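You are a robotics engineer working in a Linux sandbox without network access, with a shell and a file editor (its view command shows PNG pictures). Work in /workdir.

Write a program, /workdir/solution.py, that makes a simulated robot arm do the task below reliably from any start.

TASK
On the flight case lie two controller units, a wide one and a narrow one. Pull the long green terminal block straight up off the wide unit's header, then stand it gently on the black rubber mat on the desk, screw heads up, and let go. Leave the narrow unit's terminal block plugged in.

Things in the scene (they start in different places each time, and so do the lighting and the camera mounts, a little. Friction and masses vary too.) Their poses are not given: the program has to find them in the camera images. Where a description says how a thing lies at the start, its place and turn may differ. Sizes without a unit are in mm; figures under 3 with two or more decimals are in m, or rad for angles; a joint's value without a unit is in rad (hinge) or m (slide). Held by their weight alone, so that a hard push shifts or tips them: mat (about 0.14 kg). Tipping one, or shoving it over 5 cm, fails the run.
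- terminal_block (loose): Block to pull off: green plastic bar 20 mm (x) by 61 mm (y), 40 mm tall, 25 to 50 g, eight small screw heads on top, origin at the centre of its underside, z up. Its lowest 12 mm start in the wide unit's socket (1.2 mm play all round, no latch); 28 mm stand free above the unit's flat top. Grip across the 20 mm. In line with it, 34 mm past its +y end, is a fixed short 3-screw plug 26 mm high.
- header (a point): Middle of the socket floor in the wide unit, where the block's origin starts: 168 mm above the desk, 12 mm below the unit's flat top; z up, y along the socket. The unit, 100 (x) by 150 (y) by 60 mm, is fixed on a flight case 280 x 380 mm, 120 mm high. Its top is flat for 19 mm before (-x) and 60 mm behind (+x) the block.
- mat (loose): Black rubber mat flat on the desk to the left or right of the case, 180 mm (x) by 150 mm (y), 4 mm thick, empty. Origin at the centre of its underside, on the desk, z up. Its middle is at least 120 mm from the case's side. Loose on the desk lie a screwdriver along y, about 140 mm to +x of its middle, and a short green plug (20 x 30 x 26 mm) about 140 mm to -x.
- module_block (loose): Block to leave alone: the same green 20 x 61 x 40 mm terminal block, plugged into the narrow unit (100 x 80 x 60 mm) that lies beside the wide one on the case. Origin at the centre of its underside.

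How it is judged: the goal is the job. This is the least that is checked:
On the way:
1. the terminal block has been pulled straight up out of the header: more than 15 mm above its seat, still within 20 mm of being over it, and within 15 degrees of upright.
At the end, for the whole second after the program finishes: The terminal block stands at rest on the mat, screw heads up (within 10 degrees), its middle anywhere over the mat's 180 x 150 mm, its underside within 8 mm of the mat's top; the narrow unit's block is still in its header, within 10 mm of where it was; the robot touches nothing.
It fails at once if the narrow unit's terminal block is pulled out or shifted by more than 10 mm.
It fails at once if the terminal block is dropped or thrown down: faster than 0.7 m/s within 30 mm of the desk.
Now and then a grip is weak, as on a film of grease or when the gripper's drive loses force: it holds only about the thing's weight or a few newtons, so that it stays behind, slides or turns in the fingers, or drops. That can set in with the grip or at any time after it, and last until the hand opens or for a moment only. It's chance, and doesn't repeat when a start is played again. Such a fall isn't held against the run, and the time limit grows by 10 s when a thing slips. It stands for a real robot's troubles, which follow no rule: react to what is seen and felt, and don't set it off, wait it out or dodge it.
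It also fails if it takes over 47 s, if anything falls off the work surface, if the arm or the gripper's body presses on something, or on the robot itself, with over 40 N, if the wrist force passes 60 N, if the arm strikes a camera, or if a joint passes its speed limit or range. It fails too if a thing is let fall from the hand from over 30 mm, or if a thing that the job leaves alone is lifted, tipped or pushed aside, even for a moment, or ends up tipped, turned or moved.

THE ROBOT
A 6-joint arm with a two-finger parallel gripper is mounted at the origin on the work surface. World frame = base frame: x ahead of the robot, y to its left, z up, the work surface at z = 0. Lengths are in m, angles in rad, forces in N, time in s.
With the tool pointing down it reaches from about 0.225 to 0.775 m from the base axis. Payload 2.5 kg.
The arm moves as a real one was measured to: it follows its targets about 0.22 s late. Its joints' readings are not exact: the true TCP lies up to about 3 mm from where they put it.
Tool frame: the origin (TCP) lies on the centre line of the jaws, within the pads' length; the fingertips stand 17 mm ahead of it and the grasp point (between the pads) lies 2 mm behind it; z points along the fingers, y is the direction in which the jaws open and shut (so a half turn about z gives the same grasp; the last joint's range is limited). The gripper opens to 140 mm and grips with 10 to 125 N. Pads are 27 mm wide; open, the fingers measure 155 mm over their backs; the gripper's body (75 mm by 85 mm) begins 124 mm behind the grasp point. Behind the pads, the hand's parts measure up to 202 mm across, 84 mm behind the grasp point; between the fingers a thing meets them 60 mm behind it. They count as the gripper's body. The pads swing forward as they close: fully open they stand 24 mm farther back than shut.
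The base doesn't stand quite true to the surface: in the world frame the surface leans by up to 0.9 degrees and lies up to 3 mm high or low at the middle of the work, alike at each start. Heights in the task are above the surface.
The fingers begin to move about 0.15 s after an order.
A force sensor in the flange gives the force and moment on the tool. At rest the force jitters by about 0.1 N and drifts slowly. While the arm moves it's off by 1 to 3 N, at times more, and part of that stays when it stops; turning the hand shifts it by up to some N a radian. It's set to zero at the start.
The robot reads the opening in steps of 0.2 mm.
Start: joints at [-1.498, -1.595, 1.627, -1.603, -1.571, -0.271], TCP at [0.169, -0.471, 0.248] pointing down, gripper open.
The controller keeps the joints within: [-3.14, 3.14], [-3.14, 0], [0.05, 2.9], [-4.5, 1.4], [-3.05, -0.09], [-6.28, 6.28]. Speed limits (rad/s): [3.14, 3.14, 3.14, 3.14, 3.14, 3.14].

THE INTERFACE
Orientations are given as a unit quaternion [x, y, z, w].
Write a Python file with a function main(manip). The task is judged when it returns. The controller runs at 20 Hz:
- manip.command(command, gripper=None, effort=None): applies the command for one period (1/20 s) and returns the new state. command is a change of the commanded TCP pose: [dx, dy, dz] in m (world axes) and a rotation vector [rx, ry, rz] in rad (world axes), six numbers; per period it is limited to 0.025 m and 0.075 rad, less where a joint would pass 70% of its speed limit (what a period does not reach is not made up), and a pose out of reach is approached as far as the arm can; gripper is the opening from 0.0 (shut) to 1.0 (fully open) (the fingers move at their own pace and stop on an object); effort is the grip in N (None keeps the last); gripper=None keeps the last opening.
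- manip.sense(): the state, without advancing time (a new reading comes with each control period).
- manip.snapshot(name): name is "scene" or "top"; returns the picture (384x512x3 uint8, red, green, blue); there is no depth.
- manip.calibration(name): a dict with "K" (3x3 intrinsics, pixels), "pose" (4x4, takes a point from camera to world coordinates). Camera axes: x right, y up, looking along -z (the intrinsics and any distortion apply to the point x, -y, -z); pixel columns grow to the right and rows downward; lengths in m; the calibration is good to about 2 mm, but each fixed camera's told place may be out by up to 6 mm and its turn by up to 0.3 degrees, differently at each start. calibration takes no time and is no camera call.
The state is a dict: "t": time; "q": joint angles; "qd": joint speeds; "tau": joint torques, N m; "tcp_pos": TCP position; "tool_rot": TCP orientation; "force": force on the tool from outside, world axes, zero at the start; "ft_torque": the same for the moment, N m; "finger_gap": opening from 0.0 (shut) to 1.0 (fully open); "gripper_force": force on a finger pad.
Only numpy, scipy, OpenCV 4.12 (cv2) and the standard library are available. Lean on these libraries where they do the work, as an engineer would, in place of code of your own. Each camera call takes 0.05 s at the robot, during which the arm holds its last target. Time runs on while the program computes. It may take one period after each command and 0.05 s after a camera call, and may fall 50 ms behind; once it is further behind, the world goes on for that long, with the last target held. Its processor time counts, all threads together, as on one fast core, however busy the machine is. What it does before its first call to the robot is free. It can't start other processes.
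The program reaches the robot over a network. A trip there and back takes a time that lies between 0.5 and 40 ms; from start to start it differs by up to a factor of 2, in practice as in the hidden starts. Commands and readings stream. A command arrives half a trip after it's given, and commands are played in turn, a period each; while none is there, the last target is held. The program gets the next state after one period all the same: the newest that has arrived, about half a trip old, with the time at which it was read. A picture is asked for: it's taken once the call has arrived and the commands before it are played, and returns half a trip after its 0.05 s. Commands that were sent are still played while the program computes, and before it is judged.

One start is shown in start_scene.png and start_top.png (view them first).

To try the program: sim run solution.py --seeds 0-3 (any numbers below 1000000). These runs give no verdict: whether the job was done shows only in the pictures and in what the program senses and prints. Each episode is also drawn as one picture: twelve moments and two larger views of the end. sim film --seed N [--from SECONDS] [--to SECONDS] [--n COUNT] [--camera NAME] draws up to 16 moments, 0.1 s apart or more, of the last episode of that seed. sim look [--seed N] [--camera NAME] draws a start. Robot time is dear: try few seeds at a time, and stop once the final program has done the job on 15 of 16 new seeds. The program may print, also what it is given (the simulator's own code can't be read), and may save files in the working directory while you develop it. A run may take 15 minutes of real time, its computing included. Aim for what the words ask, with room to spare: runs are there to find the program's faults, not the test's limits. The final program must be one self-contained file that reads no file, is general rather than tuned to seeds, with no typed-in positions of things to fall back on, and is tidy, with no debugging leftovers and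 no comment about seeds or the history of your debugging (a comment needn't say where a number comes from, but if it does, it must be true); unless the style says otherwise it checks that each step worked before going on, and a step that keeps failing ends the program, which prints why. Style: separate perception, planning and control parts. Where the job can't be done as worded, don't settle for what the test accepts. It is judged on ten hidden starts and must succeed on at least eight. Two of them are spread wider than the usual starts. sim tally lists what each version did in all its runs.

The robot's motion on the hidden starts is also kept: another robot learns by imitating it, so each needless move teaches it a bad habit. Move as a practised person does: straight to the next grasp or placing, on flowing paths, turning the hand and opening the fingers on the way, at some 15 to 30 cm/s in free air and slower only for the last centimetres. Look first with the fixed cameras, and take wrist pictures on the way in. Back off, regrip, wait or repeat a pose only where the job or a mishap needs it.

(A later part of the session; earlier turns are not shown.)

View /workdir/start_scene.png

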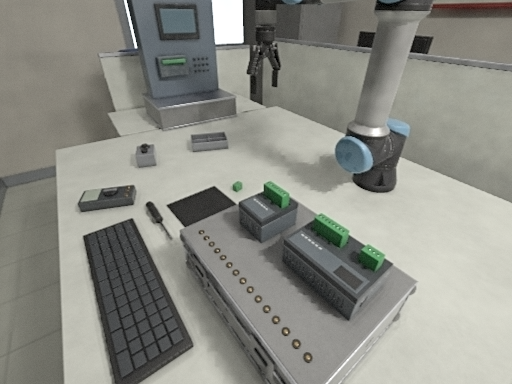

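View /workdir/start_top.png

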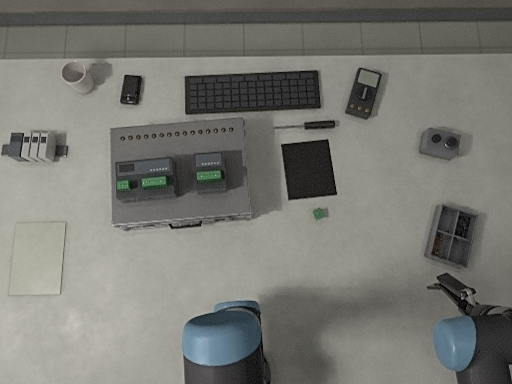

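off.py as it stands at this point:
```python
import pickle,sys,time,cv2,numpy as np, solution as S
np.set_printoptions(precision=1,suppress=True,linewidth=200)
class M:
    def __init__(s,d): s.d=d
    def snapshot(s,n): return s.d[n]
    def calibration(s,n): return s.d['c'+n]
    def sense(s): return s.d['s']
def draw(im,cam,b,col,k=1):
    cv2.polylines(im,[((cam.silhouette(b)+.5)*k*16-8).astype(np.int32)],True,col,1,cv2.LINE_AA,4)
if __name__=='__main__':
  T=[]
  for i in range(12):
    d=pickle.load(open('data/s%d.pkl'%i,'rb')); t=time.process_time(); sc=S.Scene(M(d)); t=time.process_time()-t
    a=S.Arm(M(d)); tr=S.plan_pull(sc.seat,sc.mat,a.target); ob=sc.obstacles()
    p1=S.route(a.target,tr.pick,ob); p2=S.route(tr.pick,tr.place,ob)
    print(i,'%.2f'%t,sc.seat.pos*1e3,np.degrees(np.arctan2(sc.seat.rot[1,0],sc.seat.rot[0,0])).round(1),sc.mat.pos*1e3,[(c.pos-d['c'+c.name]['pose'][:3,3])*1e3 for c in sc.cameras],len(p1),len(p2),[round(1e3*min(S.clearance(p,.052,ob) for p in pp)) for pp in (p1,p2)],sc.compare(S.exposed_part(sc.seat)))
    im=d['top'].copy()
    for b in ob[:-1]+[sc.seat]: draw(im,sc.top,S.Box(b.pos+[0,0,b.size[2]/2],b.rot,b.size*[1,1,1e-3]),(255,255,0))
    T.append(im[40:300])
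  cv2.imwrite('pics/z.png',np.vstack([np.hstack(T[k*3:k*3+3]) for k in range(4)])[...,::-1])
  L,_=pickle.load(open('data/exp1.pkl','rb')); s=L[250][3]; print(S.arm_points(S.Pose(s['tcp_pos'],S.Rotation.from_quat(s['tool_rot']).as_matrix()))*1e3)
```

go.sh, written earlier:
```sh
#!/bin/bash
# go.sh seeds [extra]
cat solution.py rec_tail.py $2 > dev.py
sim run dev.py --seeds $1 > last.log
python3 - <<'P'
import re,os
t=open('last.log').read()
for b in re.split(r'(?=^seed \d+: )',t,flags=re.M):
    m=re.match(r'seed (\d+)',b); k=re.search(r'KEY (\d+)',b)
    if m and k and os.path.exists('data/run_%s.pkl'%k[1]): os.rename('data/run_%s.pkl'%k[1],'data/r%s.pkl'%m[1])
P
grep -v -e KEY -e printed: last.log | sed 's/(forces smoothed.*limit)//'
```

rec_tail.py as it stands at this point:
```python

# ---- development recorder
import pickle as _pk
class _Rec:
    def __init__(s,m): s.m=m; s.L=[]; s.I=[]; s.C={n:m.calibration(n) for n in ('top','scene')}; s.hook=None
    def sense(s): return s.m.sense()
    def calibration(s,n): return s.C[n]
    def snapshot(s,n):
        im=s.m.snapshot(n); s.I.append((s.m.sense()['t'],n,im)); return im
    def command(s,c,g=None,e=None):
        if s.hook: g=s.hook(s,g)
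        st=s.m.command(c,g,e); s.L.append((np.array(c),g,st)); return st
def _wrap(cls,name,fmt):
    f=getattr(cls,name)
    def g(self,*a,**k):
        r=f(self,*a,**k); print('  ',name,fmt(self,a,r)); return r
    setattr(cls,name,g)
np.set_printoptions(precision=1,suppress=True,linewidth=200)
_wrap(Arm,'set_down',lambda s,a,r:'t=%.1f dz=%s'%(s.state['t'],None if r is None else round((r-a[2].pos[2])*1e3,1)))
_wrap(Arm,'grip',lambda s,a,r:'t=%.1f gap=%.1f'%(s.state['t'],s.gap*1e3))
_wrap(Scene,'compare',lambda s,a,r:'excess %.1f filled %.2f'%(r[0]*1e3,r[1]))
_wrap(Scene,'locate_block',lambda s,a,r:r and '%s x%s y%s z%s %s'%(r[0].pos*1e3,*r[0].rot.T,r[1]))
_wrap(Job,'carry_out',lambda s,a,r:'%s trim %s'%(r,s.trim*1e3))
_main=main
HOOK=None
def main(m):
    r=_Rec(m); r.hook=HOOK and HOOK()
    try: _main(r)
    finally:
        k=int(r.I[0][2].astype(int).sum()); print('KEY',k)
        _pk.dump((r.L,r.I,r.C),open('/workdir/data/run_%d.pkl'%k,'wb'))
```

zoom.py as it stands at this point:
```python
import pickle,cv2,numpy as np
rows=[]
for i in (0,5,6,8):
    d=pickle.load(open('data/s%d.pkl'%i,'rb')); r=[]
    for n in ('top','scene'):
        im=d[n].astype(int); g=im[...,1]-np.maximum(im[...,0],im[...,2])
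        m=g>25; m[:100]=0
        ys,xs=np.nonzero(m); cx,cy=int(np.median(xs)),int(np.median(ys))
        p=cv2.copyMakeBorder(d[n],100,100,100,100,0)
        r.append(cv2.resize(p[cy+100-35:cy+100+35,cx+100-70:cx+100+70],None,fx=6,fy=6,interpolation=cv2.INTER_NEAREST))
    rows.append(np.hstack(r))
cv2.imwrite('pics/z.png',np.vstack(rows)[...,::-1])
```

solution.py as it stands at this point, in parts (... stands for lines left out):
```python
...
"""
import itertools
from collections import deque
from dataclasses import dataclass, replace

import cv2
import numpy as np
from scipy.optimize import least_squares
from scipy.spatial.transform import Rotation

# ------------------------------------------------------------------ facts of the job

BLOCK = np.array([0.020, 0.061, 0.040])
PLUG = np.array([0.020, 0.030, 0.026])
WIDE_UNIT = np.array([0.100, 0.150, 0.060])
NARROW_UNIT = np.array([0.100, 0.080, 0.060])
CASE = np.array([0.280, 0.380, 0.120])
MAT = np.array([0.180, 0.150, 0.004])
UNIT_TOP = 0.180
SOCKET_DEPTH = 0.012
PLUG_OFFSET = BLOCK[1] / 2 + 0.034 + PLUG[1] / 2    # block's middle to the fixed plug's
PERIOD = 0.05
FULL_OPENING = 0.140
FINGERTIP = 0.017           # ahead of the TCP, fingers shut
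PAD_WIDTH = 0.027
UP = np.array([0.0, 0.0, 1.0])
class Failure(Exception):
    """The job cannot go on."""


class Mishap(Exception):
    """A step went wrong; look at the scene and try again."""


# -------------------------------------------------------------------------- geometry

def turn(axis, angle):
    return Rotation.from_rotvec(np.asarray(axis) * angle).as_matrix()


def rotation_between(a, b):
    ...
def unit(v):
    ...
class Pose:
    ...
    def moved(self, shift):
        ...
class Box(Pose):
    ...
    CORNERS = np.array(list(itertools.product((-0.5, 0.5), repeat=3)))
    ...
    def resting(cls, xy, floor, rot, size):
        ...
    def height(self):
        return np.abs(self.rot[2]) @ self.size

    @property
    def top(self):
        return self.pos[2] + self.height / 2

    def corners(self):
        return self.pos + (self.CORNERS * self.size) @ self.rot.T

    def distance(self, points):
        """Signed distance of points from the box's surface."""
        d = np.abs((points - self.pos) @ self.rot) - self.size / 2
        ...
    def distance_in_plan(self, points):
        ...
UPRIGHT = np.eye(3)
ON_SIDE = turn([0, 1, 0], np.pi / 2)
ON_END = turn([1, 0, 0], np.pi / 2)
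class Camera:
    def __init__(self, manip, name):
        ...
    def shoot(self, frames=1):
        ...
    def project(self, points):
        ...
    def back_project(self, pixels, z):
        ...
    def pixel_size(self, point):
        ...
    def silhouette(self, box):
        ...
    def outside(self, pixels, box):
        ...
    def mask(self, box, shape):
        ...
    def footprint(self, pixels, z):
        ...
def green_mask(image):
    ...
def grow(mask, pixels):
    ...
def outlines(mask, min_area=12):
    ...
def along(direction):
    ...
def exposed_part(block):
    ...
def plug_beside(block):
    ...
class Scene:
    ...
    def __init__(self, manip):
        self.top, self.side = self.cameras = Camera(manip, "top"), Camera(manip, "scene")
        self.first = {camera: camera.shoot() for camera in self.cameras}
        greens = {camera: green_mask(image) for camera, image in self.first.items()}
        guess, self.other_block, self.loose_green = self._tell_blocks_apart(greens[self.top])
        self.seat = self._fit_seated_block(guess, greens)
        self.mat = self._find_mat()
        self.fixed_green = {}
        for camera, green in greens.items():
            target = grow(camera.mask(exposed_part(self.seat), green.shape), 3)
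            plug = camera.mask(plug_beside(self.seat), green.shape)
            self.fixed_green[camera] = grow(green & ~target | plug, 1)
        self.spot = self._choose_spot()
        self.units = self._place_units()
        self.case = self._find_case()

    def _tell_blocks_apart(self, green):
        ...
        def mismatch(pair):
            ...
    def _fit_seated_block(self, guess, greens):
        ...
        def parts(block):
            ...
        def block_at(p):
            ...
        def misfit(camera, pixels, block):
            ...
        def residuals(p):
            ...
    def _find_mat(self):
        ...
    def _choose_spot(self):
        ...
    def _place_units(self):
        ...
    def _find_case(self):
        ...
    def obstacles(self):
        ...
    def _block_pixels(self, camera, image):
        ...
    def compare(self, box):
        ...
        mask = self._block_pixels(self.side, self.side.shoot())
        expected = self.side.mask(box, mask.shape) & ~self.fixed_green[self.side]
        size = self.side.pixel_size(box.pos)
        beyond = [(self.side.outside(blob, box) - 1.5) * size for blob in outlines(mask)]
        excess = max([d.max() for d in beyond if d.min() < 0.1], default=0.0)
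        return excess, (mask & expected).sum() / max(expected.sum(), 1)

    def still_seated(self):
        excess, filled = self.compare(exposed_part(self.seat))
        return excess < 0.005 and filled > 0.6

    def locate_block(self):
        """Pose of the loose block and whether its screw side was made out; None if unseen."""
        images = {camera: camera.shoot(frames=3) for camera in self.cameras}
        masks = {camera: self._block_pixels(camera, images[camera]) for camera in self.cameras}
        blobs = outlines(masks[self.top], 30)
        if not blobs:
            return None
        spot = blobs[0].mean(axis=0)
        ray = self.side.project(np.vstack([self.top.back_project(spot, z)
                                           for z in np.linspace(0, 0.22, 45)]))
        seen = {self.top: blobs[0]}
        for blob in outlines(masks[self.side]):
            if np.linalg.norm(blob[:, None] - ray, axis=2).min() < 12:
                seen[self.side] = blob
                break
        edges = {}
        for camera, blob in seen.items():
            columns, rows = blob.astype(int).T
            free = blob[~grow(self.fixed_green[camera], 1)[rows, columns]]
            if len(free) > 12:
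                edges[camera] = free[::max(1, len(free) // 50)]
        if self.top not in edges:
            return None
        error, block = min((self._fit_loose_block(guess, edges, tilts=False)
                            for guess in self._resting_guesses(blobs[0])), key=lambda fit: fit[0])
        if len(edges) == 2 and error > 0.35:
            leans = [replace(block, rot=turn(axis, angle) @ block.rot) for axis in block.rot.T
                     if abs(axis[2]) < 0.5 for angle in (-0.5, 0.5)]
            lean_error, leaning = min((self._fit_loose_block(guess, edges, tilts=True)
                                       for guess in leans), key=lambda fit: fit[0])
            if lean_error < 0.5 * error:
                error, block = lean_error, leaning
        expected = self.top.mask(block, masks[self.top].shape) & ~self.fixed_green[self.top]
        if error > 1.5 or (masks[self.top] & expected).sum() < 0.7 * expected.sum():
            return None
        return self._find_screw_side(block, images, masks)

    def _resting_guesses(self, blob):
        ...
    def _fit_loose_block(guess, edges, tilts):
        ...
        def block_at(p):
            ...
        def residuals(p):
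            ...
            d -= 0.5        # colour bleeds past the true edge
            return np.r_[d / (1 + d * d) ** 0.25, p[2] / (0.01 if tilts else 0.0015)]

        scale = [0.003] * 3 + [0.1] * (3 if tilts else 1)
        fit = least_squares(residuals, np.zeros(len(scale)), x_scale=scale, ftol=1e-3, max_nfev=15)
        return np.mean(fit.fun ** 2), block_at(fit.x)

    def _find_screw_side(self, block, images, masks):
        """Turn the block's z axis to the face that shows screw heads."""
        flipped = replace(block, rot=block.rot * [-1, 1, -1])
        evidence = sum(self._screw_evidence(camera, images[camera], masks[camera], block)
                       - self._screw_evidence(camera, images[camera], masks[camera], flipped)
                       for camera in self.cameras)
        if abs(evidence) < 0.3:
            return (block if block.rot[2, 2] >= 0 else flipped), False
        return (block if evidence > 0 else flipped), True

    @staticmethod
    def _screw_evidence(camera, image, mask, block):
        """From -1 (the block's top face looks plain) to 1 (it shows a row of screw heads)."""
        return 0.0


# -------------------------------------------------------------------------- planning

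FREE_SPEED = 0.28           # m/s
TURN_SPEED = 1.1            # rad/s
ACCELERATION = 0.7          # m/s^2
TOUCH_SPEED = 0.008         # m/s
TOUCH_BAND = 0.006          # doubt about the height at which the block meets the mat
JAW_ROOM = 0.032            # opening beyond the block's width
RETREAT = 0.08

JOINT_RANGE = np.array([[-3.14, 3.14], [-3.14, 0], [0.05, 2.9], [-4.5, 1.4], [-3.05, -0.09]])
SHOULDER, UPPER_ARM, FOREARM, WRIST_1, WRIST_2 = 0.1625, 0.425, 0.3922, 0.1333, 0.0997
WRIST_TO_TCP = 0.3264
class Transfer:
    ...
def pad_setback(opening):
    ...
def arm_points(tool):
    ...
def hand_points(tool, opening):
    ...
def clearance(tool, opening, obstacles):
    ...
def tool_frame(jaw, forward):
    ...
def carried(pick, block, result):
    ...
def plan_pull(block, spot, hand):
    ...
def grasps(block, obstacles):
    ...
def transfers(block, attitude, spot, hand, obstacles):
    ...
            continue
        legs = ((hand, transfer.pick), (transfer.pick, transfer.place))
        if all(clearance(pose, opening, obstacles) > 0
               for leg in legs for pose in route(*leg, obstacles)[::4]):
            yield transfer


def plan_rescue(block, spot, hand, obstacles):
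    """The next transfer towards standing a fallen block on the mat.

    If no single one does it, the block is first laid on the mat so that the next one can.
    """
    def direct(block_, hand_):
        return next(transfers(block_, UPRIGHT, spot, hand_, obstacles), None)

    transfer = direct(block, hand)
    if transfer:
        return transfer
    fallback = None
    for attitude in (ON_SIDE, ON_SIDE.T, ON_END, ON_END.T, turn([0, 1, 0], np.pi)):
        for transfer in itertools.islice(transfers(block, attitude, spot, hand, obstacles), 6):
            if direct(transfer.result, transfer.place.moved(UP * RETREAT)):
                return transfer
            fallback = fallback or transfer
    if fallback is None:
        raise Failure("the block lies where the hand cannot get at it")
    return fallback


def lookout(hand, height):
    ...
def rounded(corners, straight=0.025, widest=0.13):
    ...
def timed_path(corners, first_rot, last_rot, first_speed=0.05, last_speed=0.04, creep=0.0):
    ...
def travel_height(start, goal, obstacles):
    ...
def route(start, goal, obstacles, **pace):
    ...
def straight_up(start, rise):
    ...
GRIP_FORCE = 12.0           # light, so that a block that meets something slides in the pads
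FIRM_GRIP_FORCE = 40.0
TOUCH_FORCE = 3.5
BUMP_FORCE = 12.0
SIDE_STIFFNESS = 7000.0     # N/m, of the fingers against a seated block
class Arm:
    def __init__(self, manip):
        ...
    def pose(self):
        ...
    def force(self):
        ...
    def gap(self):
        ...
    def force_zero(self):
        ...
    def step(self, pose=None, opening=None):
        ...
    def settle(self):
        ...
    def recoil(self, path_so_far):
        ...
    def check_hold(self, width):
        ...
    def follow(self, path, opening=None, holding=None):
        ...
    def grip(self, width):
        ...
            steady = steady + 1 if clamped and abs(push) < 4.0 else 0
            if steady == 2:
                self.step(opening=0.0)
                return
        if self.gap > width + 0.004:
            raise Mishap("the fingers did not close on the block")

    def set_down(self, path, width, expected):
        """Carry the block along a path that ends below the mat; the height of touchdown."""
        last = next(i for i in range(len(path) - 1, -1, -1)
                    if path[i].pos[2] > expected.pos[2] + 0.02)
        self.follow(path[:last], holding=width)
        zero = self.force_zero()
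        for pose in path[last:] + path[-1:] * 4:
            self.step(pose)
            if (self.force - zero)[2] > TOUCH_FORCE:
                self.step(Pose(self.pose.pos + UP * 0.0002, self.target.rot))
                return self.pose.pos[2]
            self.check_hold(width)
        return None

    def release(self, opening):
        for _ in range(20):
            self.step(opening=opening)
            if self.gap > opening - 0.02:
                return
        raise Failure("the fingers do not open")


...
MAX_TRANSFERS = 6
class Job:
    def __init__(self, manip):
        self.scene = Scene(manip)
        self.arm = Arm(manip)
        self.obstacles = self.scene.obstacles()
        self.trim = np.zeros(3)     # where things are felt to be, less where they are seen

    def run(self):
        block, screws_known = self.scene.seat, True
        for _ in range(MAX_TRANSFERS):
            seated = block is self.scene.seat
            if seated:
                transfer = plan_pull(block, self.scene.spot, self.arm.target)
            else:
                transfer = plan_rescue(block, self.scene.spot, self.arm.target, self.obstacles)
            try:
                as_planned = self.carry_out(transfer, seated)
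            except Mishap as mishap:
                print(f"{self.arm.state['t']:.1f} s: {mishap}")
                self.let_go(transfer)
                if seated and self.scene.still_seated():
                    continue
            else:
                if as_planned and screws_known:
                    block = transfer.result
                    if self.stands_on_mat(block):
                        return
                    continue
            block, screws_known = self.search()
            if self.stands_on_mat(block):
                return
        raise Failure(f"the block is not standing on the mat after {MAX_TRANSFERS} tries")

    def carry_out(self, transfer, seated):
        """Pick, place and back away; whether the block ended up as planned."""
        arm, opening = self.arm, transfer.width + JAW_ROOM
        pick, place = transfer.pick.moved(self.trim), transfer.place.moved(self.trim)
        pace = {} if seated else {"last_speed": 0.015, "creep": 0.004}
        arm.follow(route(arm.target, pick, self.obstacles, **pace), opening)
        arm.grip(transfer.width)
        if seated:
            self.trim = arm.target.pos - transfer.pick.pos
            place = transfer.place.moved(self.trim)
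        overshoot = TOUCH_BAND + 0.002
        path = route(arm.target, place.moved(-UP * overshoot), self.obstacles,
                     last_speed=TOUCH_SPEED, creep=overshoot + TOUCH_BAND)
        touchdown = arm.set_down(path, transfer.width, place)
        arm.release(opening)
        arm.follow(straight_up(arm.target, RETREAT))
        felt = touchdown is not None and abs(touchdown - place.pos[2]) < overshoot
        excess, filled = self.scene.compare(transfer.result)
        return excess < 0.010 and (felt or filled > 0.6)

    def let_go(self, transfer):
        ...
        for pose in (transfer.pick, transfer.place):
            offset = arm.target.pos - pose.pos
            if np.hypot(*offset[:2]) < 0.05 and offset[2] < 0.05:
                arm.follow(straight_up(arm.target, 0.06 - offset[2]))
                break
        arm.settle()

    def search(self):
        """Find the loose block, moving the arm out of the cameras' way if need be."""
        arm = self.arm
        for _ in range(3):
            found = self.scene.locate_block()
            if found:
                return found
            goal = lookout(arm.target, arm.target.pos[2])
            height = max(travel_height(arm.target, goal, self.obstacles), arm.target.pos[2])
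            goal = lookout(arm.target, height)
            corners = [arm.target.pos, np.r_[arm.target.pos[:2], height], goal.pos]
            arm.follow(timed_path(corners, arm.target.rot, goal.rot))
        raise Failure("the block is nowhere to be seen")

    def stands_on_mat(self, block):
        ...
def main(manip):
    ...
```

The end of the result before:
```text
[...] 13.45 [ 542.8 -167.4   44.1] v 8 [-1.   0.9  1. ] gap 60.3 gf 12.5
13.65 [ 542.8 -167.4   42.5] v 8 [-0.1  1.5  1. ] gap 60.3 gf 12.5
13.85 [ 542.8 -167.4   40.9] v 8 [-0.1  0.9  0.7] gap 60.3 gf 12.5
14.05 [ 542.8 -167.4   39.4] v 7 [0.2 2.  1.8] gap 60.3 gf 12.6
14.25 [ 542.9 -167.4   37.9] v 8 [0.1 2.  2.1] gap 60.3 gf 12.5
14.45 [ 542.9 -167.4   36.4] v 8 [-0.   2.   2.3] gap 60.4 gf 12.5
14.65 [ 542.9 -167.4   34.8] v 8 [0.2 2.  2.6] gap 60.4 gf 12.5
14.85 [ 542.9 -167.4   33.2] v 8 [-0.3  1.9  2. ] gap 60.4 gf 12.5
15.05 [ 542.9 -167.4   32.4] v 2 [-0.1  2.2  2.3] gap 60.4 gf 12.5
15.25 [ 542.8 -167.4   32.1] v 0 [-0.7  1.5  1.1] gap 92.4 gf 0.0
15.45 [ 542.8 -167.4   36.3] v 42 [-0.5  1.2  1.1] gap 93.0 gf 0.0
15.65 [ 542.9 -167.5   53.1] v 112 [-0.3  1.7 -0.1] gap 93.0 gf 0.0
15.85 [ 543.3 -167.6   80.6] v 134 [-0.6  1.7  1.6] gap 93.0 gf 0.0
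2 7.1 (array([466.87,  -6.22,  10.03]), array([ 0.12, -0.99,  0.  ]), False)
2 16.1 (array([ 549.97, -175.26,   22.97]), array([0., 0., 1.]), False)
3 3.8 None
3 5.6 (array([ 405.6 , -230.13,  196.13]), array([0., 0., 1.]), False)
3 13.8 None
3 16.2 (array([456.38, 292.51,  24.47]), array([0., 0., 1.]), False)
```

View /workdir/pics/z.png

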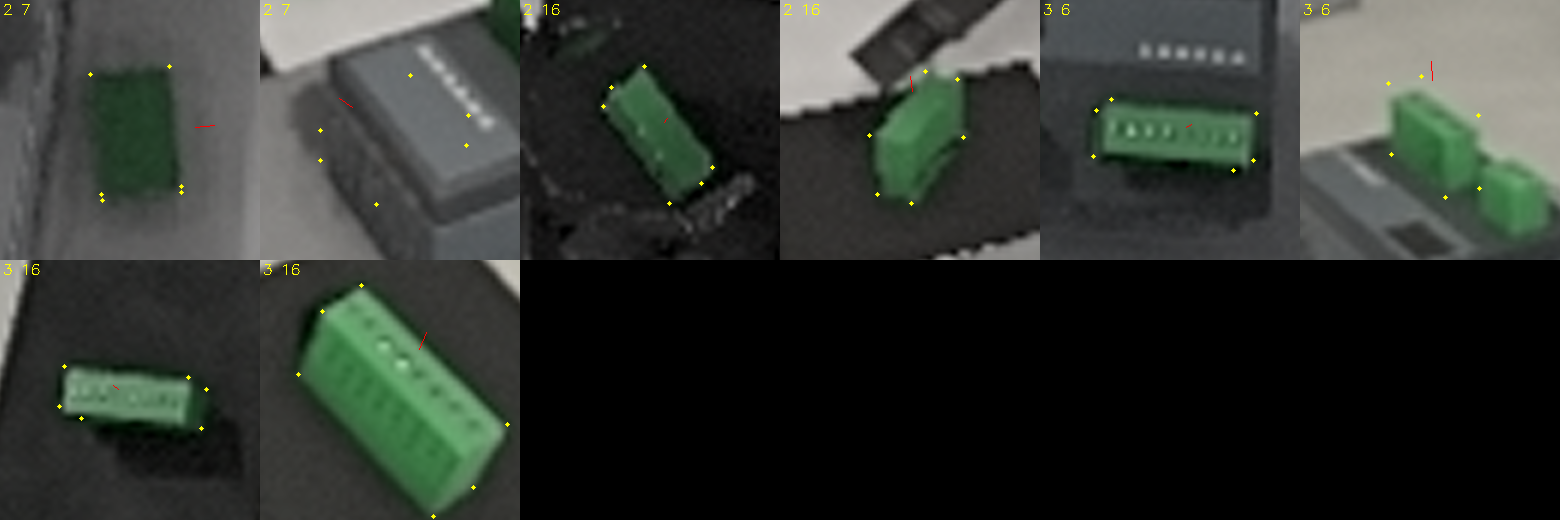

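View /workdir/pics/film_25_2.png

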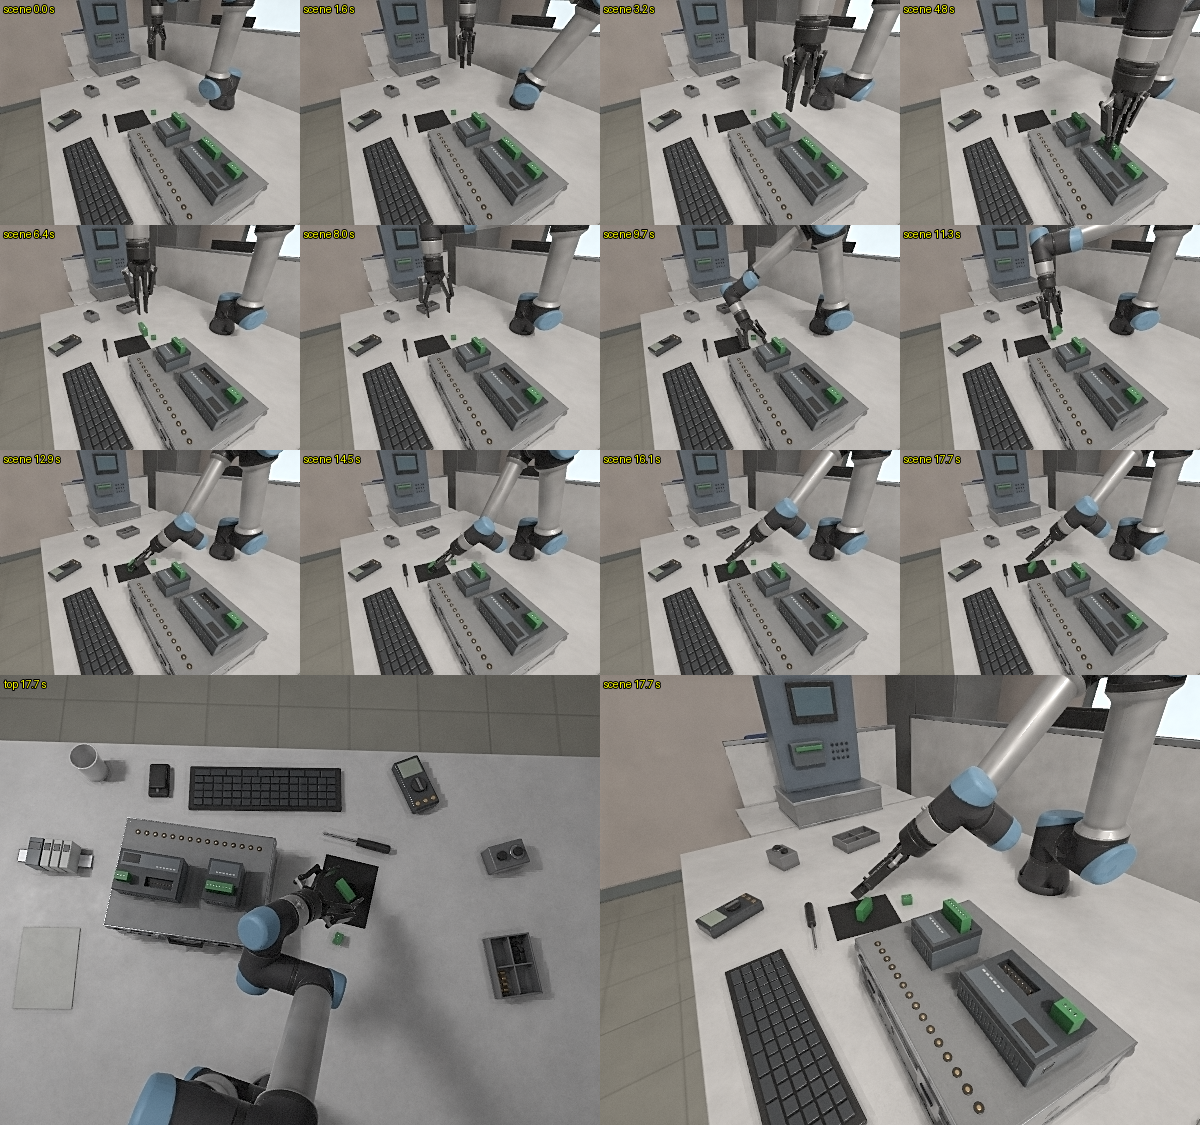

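```bash
cd /workdir; sim film --seed 2 --from 12.8 --to 16 --n 8 --camera scene; python3 -c "
import cv2,glob,os
f=max(glob.glob('pics/part_*_2.png'),key=os.path.getmtime); im=cv2.imread(f); print(im.shape)
h,w=im.shape[:2]; 
import numpy as np
nc=4 if w>h*1.5 else 2; tw=w//nc; th=tw*3//4
T=[cv2.resize(im[r*th+int(.42*th):r*th+int(.62*th),c*tw+int(.37*tw):c*tw+int(.55*tw)],(400,330),interpolation=cv2.INTER_CUBIC) for r in range(h//th) for c in range(nc)][:8]
cv2.imwrite('pics/z.png',np.vstack([np.hstack(T[:4]),np.hstack(T[4:])]))"
```

View /workdir/pics/z.png

```text
picture: /workdir/pics/part_1_2.png
(900, 1200, 3)
Traceback (most recent call last):
  File "<string>", line 8, in <module>
    cv2.imwrite('pics/z.png',np.vstack([np.hstack(T[:4]),np.hstack(T[4:])]))
                                                         ~~~~~~~~~^^^^^^^
ValueError: need at least one array to concatenate
```

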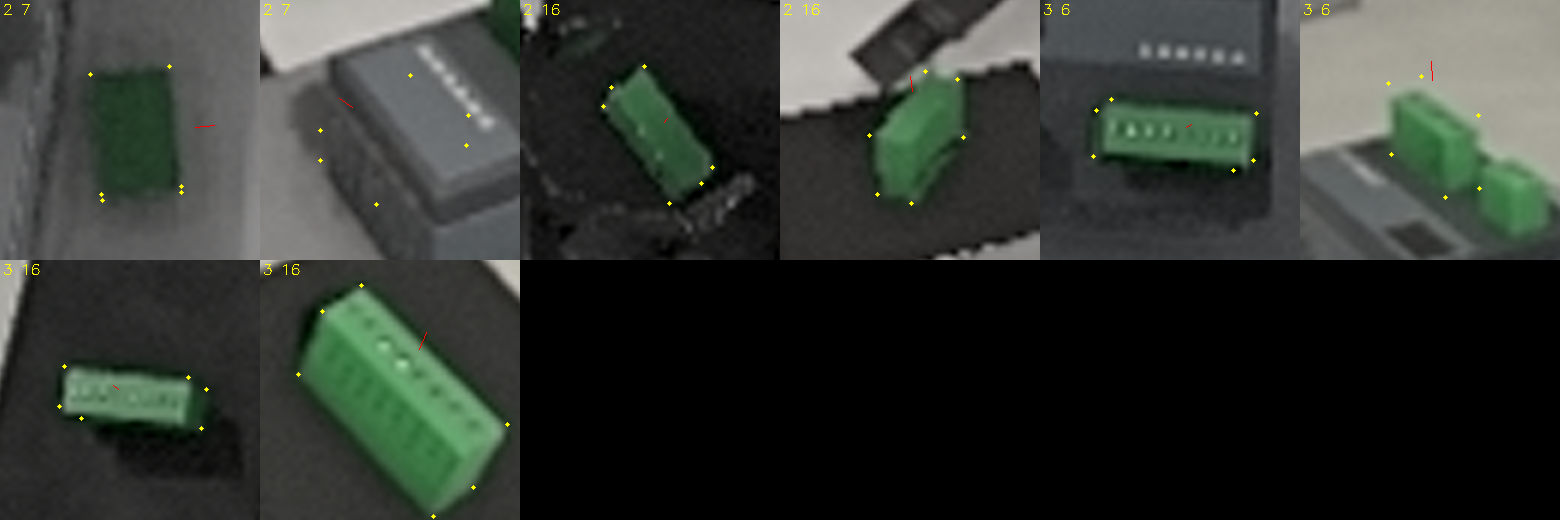

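```bash
cd /workdir; python3 -c "
import cv2,numpy as np
im=cv2.imread('pics/part_1_2.png'); tw,th=400,300
T=[cv2.resize(im[r*th+int(.42*th):r*th+int(.62*th),c*tw+int(.37*tw):c*tw+int(.55*tw)],(400,330),interpolation=cv2.INTER_CUBIC) for r in range(3) for c in range(3)][:8]
cv2.imwrite('pics/z.png',np.vstack([np.hstack(T[:4]),np.hstack(T[4:])]))"
```

View /workdir/pics/z.png

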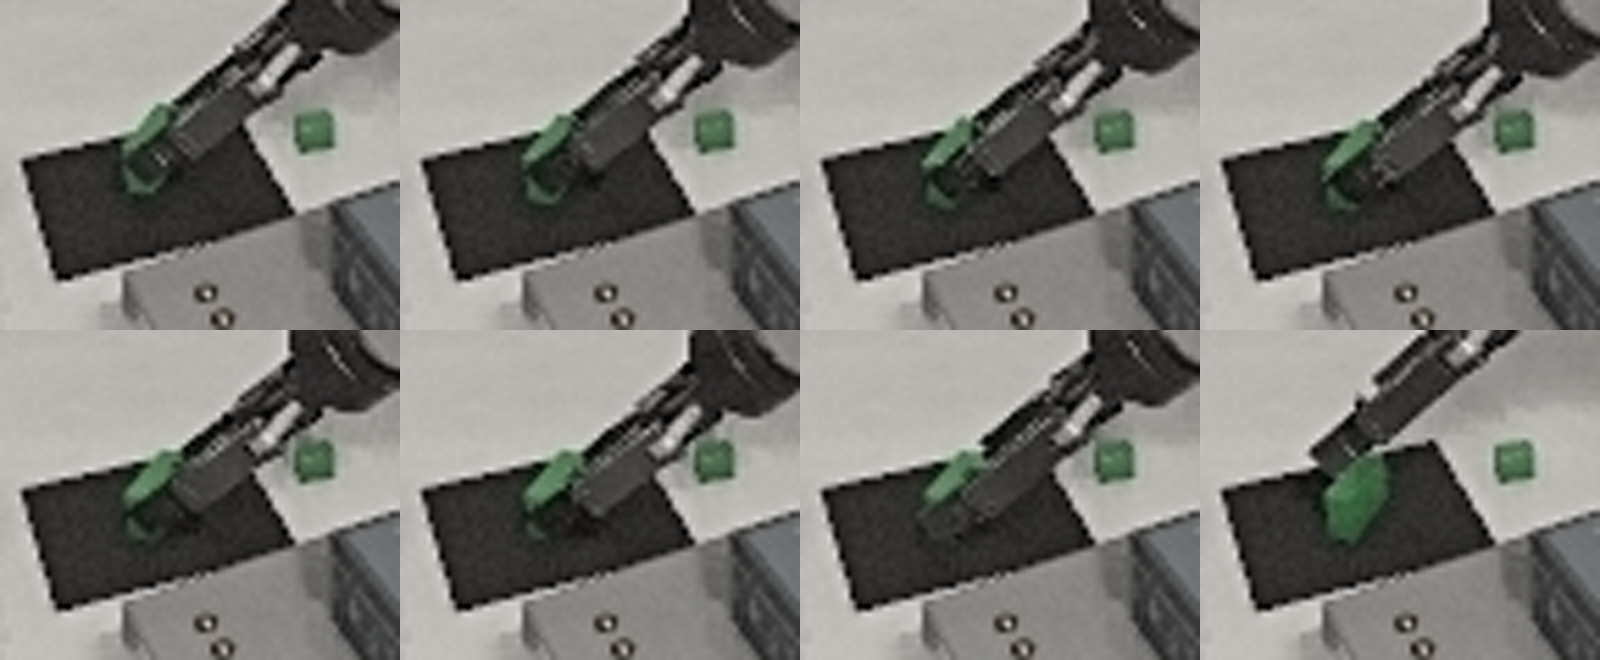

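```bash
cd /workdir; python3 - <<'E'
t=open('solution.py').read()
def rep(a,b):
    global t
    assert t.count(a)==1,a
    t=t.replace(a,b)
def between(a,b,new):
    global t
    i=t.index(a); j=t.index(b,i); t=t[:i]+new+t[j:]
rep("""        self.fixed_green = {}
""","""        self.fixed_green, self.seated_green = {}, {}
""")
rep("""grow(green & ~target | plug, 1)
""","""grow(green & ~target | plug, 1)
            self.seated_green[camera] = green & target & ~self.fixed_green[camera]
""")
between("    def still_seated(self):","    def locate_block",'''    def _looks_seated(self, camera, mask):
        before = self.seated_green[camera]
        added = mask & grow(before, 15) & ~grow(before, 1)
        return (mask & before).sum() > 0.7 * before.sum() and added.sum() < 0.04 * before.sum()

    def still_seated(self):
        return self._looks_seated(self.side, self._block_pixels(self.side, self.side.shoot()))

''')
rep("""        blobs = outlines(masks[self.top], 30)
""","""        if all(self._looks_seated(camera, mask) for camera, mask in masks.items()):
            return self.seat, True
        blobs = outlines(masks[self.top], 30)
""")
rep("self._find_screw_side(block, images, masks)","self._find_screw_side(block, images, masks, edges)")
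between("    def _find_screw_side","# ------------------------------------------------------------------"+"-------- planning",'''    def _find_screw_side(self, block, images, masks, edges):
        """The block with its z axis towards the screw heads, and whether that is certain."""
        evidence = 0.0
        for camera in edges:
            aligned = self._fit_loose_block(block, {camera: edges[camera]}, tilts=False)[1]
            facing = np.sign((camera.pos - aligned.pos) @ aligned.rot[:, 2])
            evidence += facing * self._screw_evidence(camera, images[camera], masks[camera],
                                                      aligned, facing)
        known = abs(evidence) > 0.4
        if (evidence if abs(evidence) > 0.1 else block.rot[2, 2]) < 0:
            block = replace(block, rot=block.rot * [-1, 1, -1])
        return block, known

    @staticmethod
    def _screw_evidence(camera, image, mask, block, facing):
        """From -1 (the face's middle strip is plain) to 1 (it is dotted with screw heads)."""
        length = np.linspace(-0.022, 0.022, 45)
        local = np.stack(np.broadcast_arrays(np.array([[-0.0015], [0], [0.0015]]), length,
                                             facing * BLOCK[2] / 2), axis=-1)
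        pixels = camera.project(block.pos + local @ block.rot.T).astype(np.float32)
        lengthwise, across = pixels[1, -1] - pixels[1, 0], pixels[2, 22] - pixels[0, 22]
        long_px = np.linalg.norm(lengthwise)
        wide_px = abs(np.linalg.det([lengthwise, across])) / long_px * BLOCK[0] / 0.003
        visible = cv2.remap(mask.astype(np.float32), pixels, None, cv2.INTER_LINEAR).mean()
        strips = cv2.remap(image.mean(axis=2), pixels, None, cv2.INTER_CUBIC)
        ripple = strips - gaussian_filter1d(strips, 4.0, axis=1)
        texture = ripple.std(axis=1).max()
        print('      screw', camera.name, 'long %.1f wide %.1f vis %.2f mean %.0f' % (long_px, wide_px, visible, strips.mean()), ripple.std(axis=1))
        if visible < 0.9 or long_px < 11 or wide_px < 3.5:
            return 0.0
        weight = min(1.0, (wide_px - 2.5) / 4)
        return weight * np.clip(np.log(texture / 2.2) / 0.5, -1, 1)


''')
rep("from scipy.optimize","from scipy.ndimage import gaussian_filter1d\nfrom scipy.optimize")
between("    def set_down(","    def release(",'''    def lower(self, path, expected, opening=None, holding=None):
        """Follow a path that ends going down, until it ends or touches; whether it touched."""
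        last = max(i for i, pose in enumerate(path) if i == 0 or pose.pos[2] > expected + 0.02)
        self.follow(path[:last], opening, holding)
        zero = self.force_zero()
        for pose in path[last:] + path[-1:] * 3:
            self.step(pose, opening)
            if (self.force - zero)[2] > TOUCH_FORCE:
                self.step(Pose(self.pose.pos + UP * (0.0002 if holding else 0.003), pose.rot))
                return True
            if holding:
                self.check_hold(holding)
        return False

''')
rep("""        arm.follow(route(arm.target, pick, self.obstacles, **pace), opening)
""","""        touched = arm.lower(route(arm.target, pick, self.obstacles, **pace), pick.pos[2], opening)
        if touched and arm.pose.pos[2] > pick.pos[2] + 0.007:
            raise Mishap("the fingers came down on something")
""")
rep("""            self.trim = arm.target.pos - transfer.pick.pos
            place = transfer.place.moved(self.trim)
""","""            self.trim = (arm.target.pos - transfer.pick.pos) * [1, 1, 0]
        place = transfer.place.moved(arm.target.pos - transfer.pick.pos)
""")
rep("pick, place = transfer.pick.moved(self.trim), transfer.place.moved(self.trim)","pick = transfer.pick.moved(self.trim)")
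rep("""        touchdown = arm.set_down(path, transfer.width, place)
""","""        touched = arm.lower(path, place.pos[2], holding=transfer.width)
        felt = touched and abs(arm.pose.pos[2] - place.pos[2]) < overshoot
""")
rep("""        felt = touchdown is not None and abs(touchdown - place.pos[2]) < overshoot
""","")
rep("TOUCH_BAND = 0.006 ","TOUCH_BAND = 0.005 ")
open('solution.py','w').write(t)
r=open('rec_tail.py').read()
r=r.replace("""_wrap(Arm,'set_down',lambda s,a,r:'t=%.1f dz=%s'%(s.state['t'],None if r is None else round((r-a[2].pos[2])*1e3,1)))""","""_wrap(Arm,'lower',lambda s,a,r:'t=%.1f touched=%s dz=%.1f effort=%.0f gf=%.1f'%(s.state['t'],r,(s.pose.pos[2]-a[1])*1e3,s.effort,s.state['gripper_force']))""")
open('rec_tail.py','w').write(r)
E
python3 looks.py 2 3; cat > pos.py <<'E'
from off import *
for i in range(12):
    d=pickle.load(open('data/s%d.pkl'%i,'rb')); sc=S.Scene(M(d))
    for c in sc.cameras: sc._screw_evidence(c,sc.first[c],S.green_mask(sc.first[c]),sc.seat,1)
E
python3 pos.py
```

```text
      screw top long 14.4 wide 0.0 vis 1.00 mean 50 [1.85 1.86 1.83]
2 7.1 (array([466.87,  -6.22,  10.03]), array([ 0.12, -0.99,  0.  ]), np.False_)
      screw top long 14.6 wide 6.5 vis 1.00 mean 66 [1.09 0.91 1.47]
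      screw scene long 10.3 wide 5.1 vis 1.00 mean 92 [0.69 0.58 0.69]
2 16.1 (array([ 549.97, -175.26,   22.97]), array([-0., -0., -1.]), np.True_)
3 3.8 None
3 5.6 (array([ 405.92, -230.49,  188.06]), array([0., 0., 1.]), True)
3 13.8 None
      screw top long 14.9 wide 6.8 vis 1.00 mean 114 [6.45 6.64 4.82]
      screw scene long 24.4 wide 8.0 vis 1.00 mean 114 [ 8.95 12.68 14.81]
3 16.2 (array([456.38, 292.51,  24.47]), array([0., 0., 1.]), np.True_)
      screw top long 17.6 wide 8.0 vis 1.00 mean 106 [23.  14.8  5.6]
      screw scene long 16.6 wide 7.6 vis 1.00 mean 128 [11.4 15.5 12.9]
      screw top long 17.0 wide 7.6 vis 1.00 mean 92 [11.6  7.4  3.5]
      screw scene long 12.9 wide 5.2 vis 1.00 mean 123 [6.6 5.3 4.5]
      screw top long 17.2 wide 7.6 vis 1.00 mean 103 [23.8 16.1  7. ]
      screw scene long 27.3 wide 9.6 vis 1.00 mean 121 [11.  24.7 22.9]
      screw top long 17.4 wide 7.9 vis 1.00 mean 91 [18.1 17.2 10.4]
      screw scene long 8.4 wide 4.3 vis 1.00 mean 106 [4.  3.7 3. ]
      screw top long 17.0 wide 7.7 vis 1.00 mean 74 [8.5 5.4 4. ]
      screw scene long 18.5 wide 7.1 vis 1.00 mean 127 [10.   9.4  7.7]
      screw top long 17.4 wide 7.9 vis 1.00 mean 86 [25.8 21.5 11.6]
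      screw scene long 6.7 wide 4.0 vis 1.00 mean 97 [2.  2.2 2.1]
      screw top long 17.3 wide 7.7 vis 1.00 mean 88 [16.   8.9  3.1]
      screw scene long 35.1 wide 11.0 vis 0.97 mean 200 [25.7 29.9 16.6]
      screw top long 18.0 wide 7.9 vis 1.00 mean 87 [17.5 18.5 11.9]
      screw scene long 5.6 wide 4.3 vis 1.00 mean 90 [0.6 0.6 0.6]
      screw top long 17.3 wide 7.5 vis 1.00 mean 92 [15.7 11.8  6.7]
      screw scene long 19.7 wide 7.5 vis 0.28 mean 211 [11.7  8.5  3.7]
      screw top long 17.0 wide 7.6 vis 1.00 mean 93 [16.1 14.5  9.2]
      screw scene long 8.4 wide 4.6 vis 1.00 mean 135 [4.1 3.7 3.2]
      screw top long 17.0 wide 7.6 vis 1.00 mean 86 [5.3 4.3 4.6]
      screw scene long 24.6 wide 10.0 vis 1.00 mean 133 [15.6 15.2 10.2]
      screw top long 16.7 wide 7.5 vis 1.00 mean 89 [21.1 15.8  8. ]
      screw scene long 35.9 wide 11.3 vis 1.00 mean 150 [30.2 28.9 16. ]
```

```bash
cd /workdir; python3 - <<'E'
t=open('solution.py').read()
t=t.replace("long_px < 11 or","long_px < 8 or").replace("np.log(texture / 2.2) / 0.5","np.log(texture / min(0.22 * long_px, 3.0)) / 0.5")
open('solution.py','w').write(t)
E
cat > mc.py <<'E'
from off import *
import collections
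rng=np.random.default_rng(0); res=collections.Counter(); T=[]
for i in range(12):
    d=pickle.load(open('data/s%d.pkl'%i,'rb')); sc=S.Scene(M(d)); ob=sc.obstacles(); tr=S.plan_pull(sc.seat,sc.spot,S.Arm(M(d)).target)
    n=0
    while n<12:
        u=rng.uniform(0,1.15); xy=sc.seat.pos[:2]*(1-u)+sc.spot*u+rng.normal(0,.025,2)
        an=rng.choice(6,p=[.15,.3,.3,.15,.05,.05]); att=[S.UPRIGHT,S.ON_SIDE,S.ON_SIDE.T,S.turn([0,1,0],np.pi),S.ON_END,S.ON_END.T][an]
        fl=max([0]+[b.top for b in [sc.mat,sc.case]+sc.units if b.distance_in_plan(np.r_[xy,0])<0])
        b=S.Box.resting(xy,fl,S.turn(S.UP,rng.normal(0,.6))@att,S.BLOCK)
        pts=b.pos+(rng.uniform(-.5,.5,(300,3))*b.size)@b.rot.T
        if min(o.distance(pts).min() for o in ob)<-1e-4: continue
        n+=1; hand=S.Pose(np.r_[xy,.272],tr.pick.rot); steps=0; b0=b
        try:
            while steps<4:
                t=time.process_time(); x=S.plan_rescue(b,sc.spot,hand,ob); T.append(time.process_time()-t); steps+=1
                b=x.result; hand=x.place.moved(S.UP*.08)
                if b.rot[2,2]>.99: break
            else: steps='loop'
        except S.Failure: steps='fail%d'%steps; print(i,an,round(fl,3),'near',[round(1e3*o.distance_in_plan(b0.pos)) for o in ob[:5]])
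        res[(int(an),steps)]+=1
print(sorted(res.items(),key=str)); print(np.percentile(T,[50,90,99,100])*1e3)
E
OMP_NUM_THREADS=1 python3 mc.py
```

```text
[((0, 1), 28), ((1, 1), 22), ((1, 2), 14), ((2, 1), 23), ((2, 2), 17), ((3, 2), 22), ((4, 1), 8), ((5, 1), 7), ((5, 2), 3)]
[ 28.4 110.  153.2 173.2]
```

```bash
cd /workdir; python3 - <<'E'
t=open('solution.py').read()
def rep(a,b):
    global t
    assert t.count(a)==1,a
    t=t.replace(a,b)
def between(a,b,new):
    global t
    i=t.index(a); j=t.index(b,i); t=t[:i]+new+t[j:]
rep("""    def corners(self):""","""    def flipped(self):
        return replace(self, rot=self.rot * [-1, 1, -1])

    def corners(self):""")
rep("block = replace(block, rot=block.rot * [-1, 1, -1])","block = block.flipped()")
rep("def plan_rescue(block, spot,","def plan_rescue(block, screws_known, spot,")
rep("""so that the next one can.
""","""so that the next one can.
    If the screw side is in doubt, either is tried, and the next look tells.
""")
rep("""    transfer = direct(block, hand)
""","""    transfer = direct(block, hand)
    if not transfer and not screws_known:
        transfer = direct(block.flipped(), hand)
""")
between("    def run(self):","    def carry_out",'''    def run(self):
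        block, screws_known = self.scene.seat, True
        for _ in range(MAX_TRANSFERS):
            seated = block is self.scene.seat
            if seated:
                transfer = plan_pull(block, self.scene.spot, self.arm.target)
            else:
                transfer = plan_rescue(block, screws_known, self.scene.spot, self.arm.target,
                                       self.obstacles)
            try:
                as_planned = self.carry_out(transfer, seated)
            except Mishap as mishap:
                print(f"{self.arm.state['t']:.1f} s: {mishap}")
                self.let_go(transfer)
                if not (seated and self.scene.still_seated()):
                    block, screws_known = self.search()
            else:
                if as_planned and screws_known:
                    block = transfer.result
                else:
                    block, screws_known = self.search(transfer.result if screws_known else None)
            if self.stands_on_mat(block):
                return
        raise Failure(f"the block is not standing on the mat after {MAX_TRANSFERS} tries")

''')
rep('''    def search(self):
        """Find the loose block, moving the arm out of the cameras' way if need be."""''','''    def search(self, expected=None):
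        """Find the loose block, moving the arm out of the cameras' way if need be."""''')
rep("""            if found:
                return found
""","""            if found:
                block, screws_known = found
                agreement = block.rot[:, 2] @ expected.rot[:, 2] if expected else 0.0
                if not screws_known and abs(agreement) > 0.8:
                    return (block if agreement > 0 else block.flipped()), True
                return block, screws_known
""")
open('solution.py','w').write(t)
E
sed -i 's/DELAYS=.*/DELAYS=[.75,.9,1.1,1.3,1.6,1.9,2.2]/' drop.py; ./go.sh 6-11 drop.py; python3 looks.py 6 7 8 9 10 11 >/dev/null
```

View /workdir/pics/z.png

```text
seed 6: ran (18.56 s, 0.22 s of it while the program computed)
  peaks : {'wrist_N': 9.51, 'joint_speed': 0.49}
       lower t=4.2 touched=False dz=5.6 effort=12 gf=0.0
       grip t=4.8 gap=19.4
       DROP after 0.9 [538.6 274.  266.2]
    6.1 s: the block slipped out of the fingers
       locate_block None
          screw top long 16.5 wide 7.4 vis 1.00 mean 85 [3.4 2.8 2.4]
          screw scene long 23.2 wide 5.3 vis 1.00 mean 98 [4.2 5.1 5.9]
       locate_block [626.  188.9 142.5] x[-0.8 -0.3 -0.5] y[ 0.4 -0.9 -0.1] z[-0.4 -0.3  0.9] True
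       lower t=12.2 touched=False dz=1.4 effort=40 gf=0.0
       grip t=12.8 gap=61.4
       lower t=16.1 touched=True dz=3.2 effort=12 gf=12.6
       compare excess 2.9 filled 0.95
       carry_out True trim [0. 0. 0.]
    done: the block stands on the mat
seed 7: ran (27.94 s, 0.49 s of it while the program computed)
  peaks : {'wrist_N': 18.96, 'joint_speed': 0.42}
       lower t=1.9 touched=False dz=5.2 effort=12 gf=0.0
       grip t=2.7 gap=19.5
       DROP after 1.9 [ 449.2 -103.9  273.1]
    4.8 s: the block slipped out of the fingers
       locate_block None
          screw top long 2.4 wide 0.4 vis 1.00 mean 71 [0.7 0.6 0.5]
          screw scene long 11.8 wide 6.0 vis 1.00 mean 90 [1.3 1.1 1.1]
       locate_block [443.2 -77.   31.5] x[ 1.  -0.1  0. ] y[0. 0. 1.] z[-0.1 -1.   0. ] True
       lower t=10.0 touched=False dz=1.3 effort=40 gf=0.0
       grip t=10.6 gap=19.4
    11.2 s: the block slipped out of the fingers
          screw top long 2.4 wide 0.5 vis 0.95 mean 150 [0.3 0.4 0.8]
          screw scene long 11.8 wide 5.5 vis 1.00 mean 92 [1.4 1.3 1.2]
       locate_block [443.4 -74.9  31.6] x[ 1.  0. -0.] y[ 0. -0.  1.] z[ 0. -1. -0.] True
       lower t=14.2 touched=False dz=1.3 effort=40 gf=0.0
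       grip t=14.8 gap=19.4
       lower t=18.0 touched=True dz=0.0 effort=12 gf=14.9
       compare excess 3.4 filled 0.98
       carry_out True trim [ 2.9 -0.4  0. ]
       lower t=21.4 touched=False dz=1.3 effort=12 gf=0.0
       grip t=22.0 gap=19.4
       lower t=25.5 touched=True dz=-1.1 effort=12 gf=14.7
       compare excess 2.3 filled 0.94
       carry_out True trim [ 2.9 -0.4  0. ]
    done: the block stands on the mat
seed 8: ran (10.36 s, 0.38 s of it while the program computed)
  peaks : {'wrist_N': 3.55, 'joint_speed': 0.26}
       lower t=3.6 touched=False dz=5.3 effort=12 gf=0.0
       grip t=4.2 gap=19.4
       DROP after 1.1 [590.8   2.7 268.8]
    5.7 s: the block slipped out of the fingers
       locate_block None
          screw top long 14.1 wide 2.4 vis 1.00 mean 68 [2.  2.  2.4]
          screw scene long 11.0 wide 3.1 vis 1.00 mean 114 [0.9 1.1 1.8]
       locate_block [ 774.3 -202.    13.9] x[ 0. -0. -1.] y[0.5 0.9 0. ] z[ 0.9 -0.5  0. ] False
    stopped: the block lies where the hand cannot get at it
seed 9: ran (9.29 s, 0.39 s of it while the program computed)
  peaks : {'wrist_N': 1.55, 'joint_speed': 0.28}
       lower t=2.5 touched=False dz=5.2 effort=12 gf=0.0
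       grip t=3.1 gap=19.4
       DROP after 1.3 [534.3 -69.  271.4]
    4.8 s: the block slipped out of the fingers
       locate_block None
          screw top long 12.8 wide 2.6 vis 1.00 mean 96 [2.9 3.1 3.4]
          screw scene long 28.1 wide 3.3 vis 1.00 mean 140 [2.1 2.5 2.7]
       locate_block [714.2 229.2  13.2] x[ 0.3 -0.   1. ] y[ 0.6  0.8 -0.1] z[-0.8  0.6  0.2] False
    stopped: the block lies where the hand cannot get at it
seed 10: ran (17.27 s, 0.72 s of it while the program computed)
  peaks : {'wrist_N': 1.93, 'joint_speed': 0.33}
       lower t=3.9 touched=False dz=5.3 effort=12 gf=0.0
       grip t=4.5 gap=19.4
       DROP after 0.75 [536.4 217.4 256.5]
    5.7 s: the block slipped out of the fingers
       locate_block None
          screw top long 4.4 wide 6.1 vis 1.00 mean 91 [0.8 0.6 0.5]
          screw scene long 15.7 wide 7.8 vis 0.83 mean 62 [3.7 4.4 4.5]
       locate_block [544.1 162.4 153.8] x[ 0.2 -1.   0. ] y[0. 0. 1.] z[-1.  -0.2  0. ] False
       lower t=11.6 touched=False dz=1.3 effort=40 gf=0.0
       grip t=12.1 gap=41.7
    12.6 s: the block slipped out of the fingers
       locate_block None
          screw top long 4.3 wide 6.9 vis 0.93 mean 85 [1.8 1.2 0.7]
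          screw scene long 15.6 wide 8.8 vis 0.70 mean 73 [3.4 3.4 3.7]
       locate_block [544.3 161.9 152.4] x[ 0.3 -1.   0. ] y[0. 0. 1.] z[-1.  -0.3  0. ] False
    stopped: the block lies where the hand cannot get at it
seed 11: ran (11.9 s, 0.4 s of it while the program computed)
  peaks : {'wrist_N': 7.23, 'joint_speed': 0.33}
       lower t=4.2 touched=False dz=5.3 effort=12 gf=0.0
       grip t=4.9 gap=19.5
       DROP after 2.2 [535.7 -37.7 256.3]
    7.4 s: the block slipped out of the fingers
       locate_block None
          screw top long 13.9 wide 1.9 vis 1.00 mean 73 [10.1 11.9 13.5]
          screw scene long 12.3 wide 2.8 vis 1.00 mean 76 [1.8 1.7 1.6]
       locate_block [714.6 -94.6  12.5] x[-0. -0. -1.] y[ 0.3 -0.9  0. ] z[-0.9 -0.3  0. ] False
    stopped: the block lies where the hand cannot get at it
seed 6 drawn, picture: /workdir/pics/film_31_6.png
seed 7 drawn, picture: /workdir/pics/film_31_7.png
seed 8 drawn, picture: /workdir/pics/film_31_8.png
seed 9 drawn, picture: /workdir/pics/film_31_9.png
seed 10 drawn, picture: /workdir/pics/film_31_10.png
seed 11 drawn, picture: /workdir/pics/film_31_11.png
6 run
```

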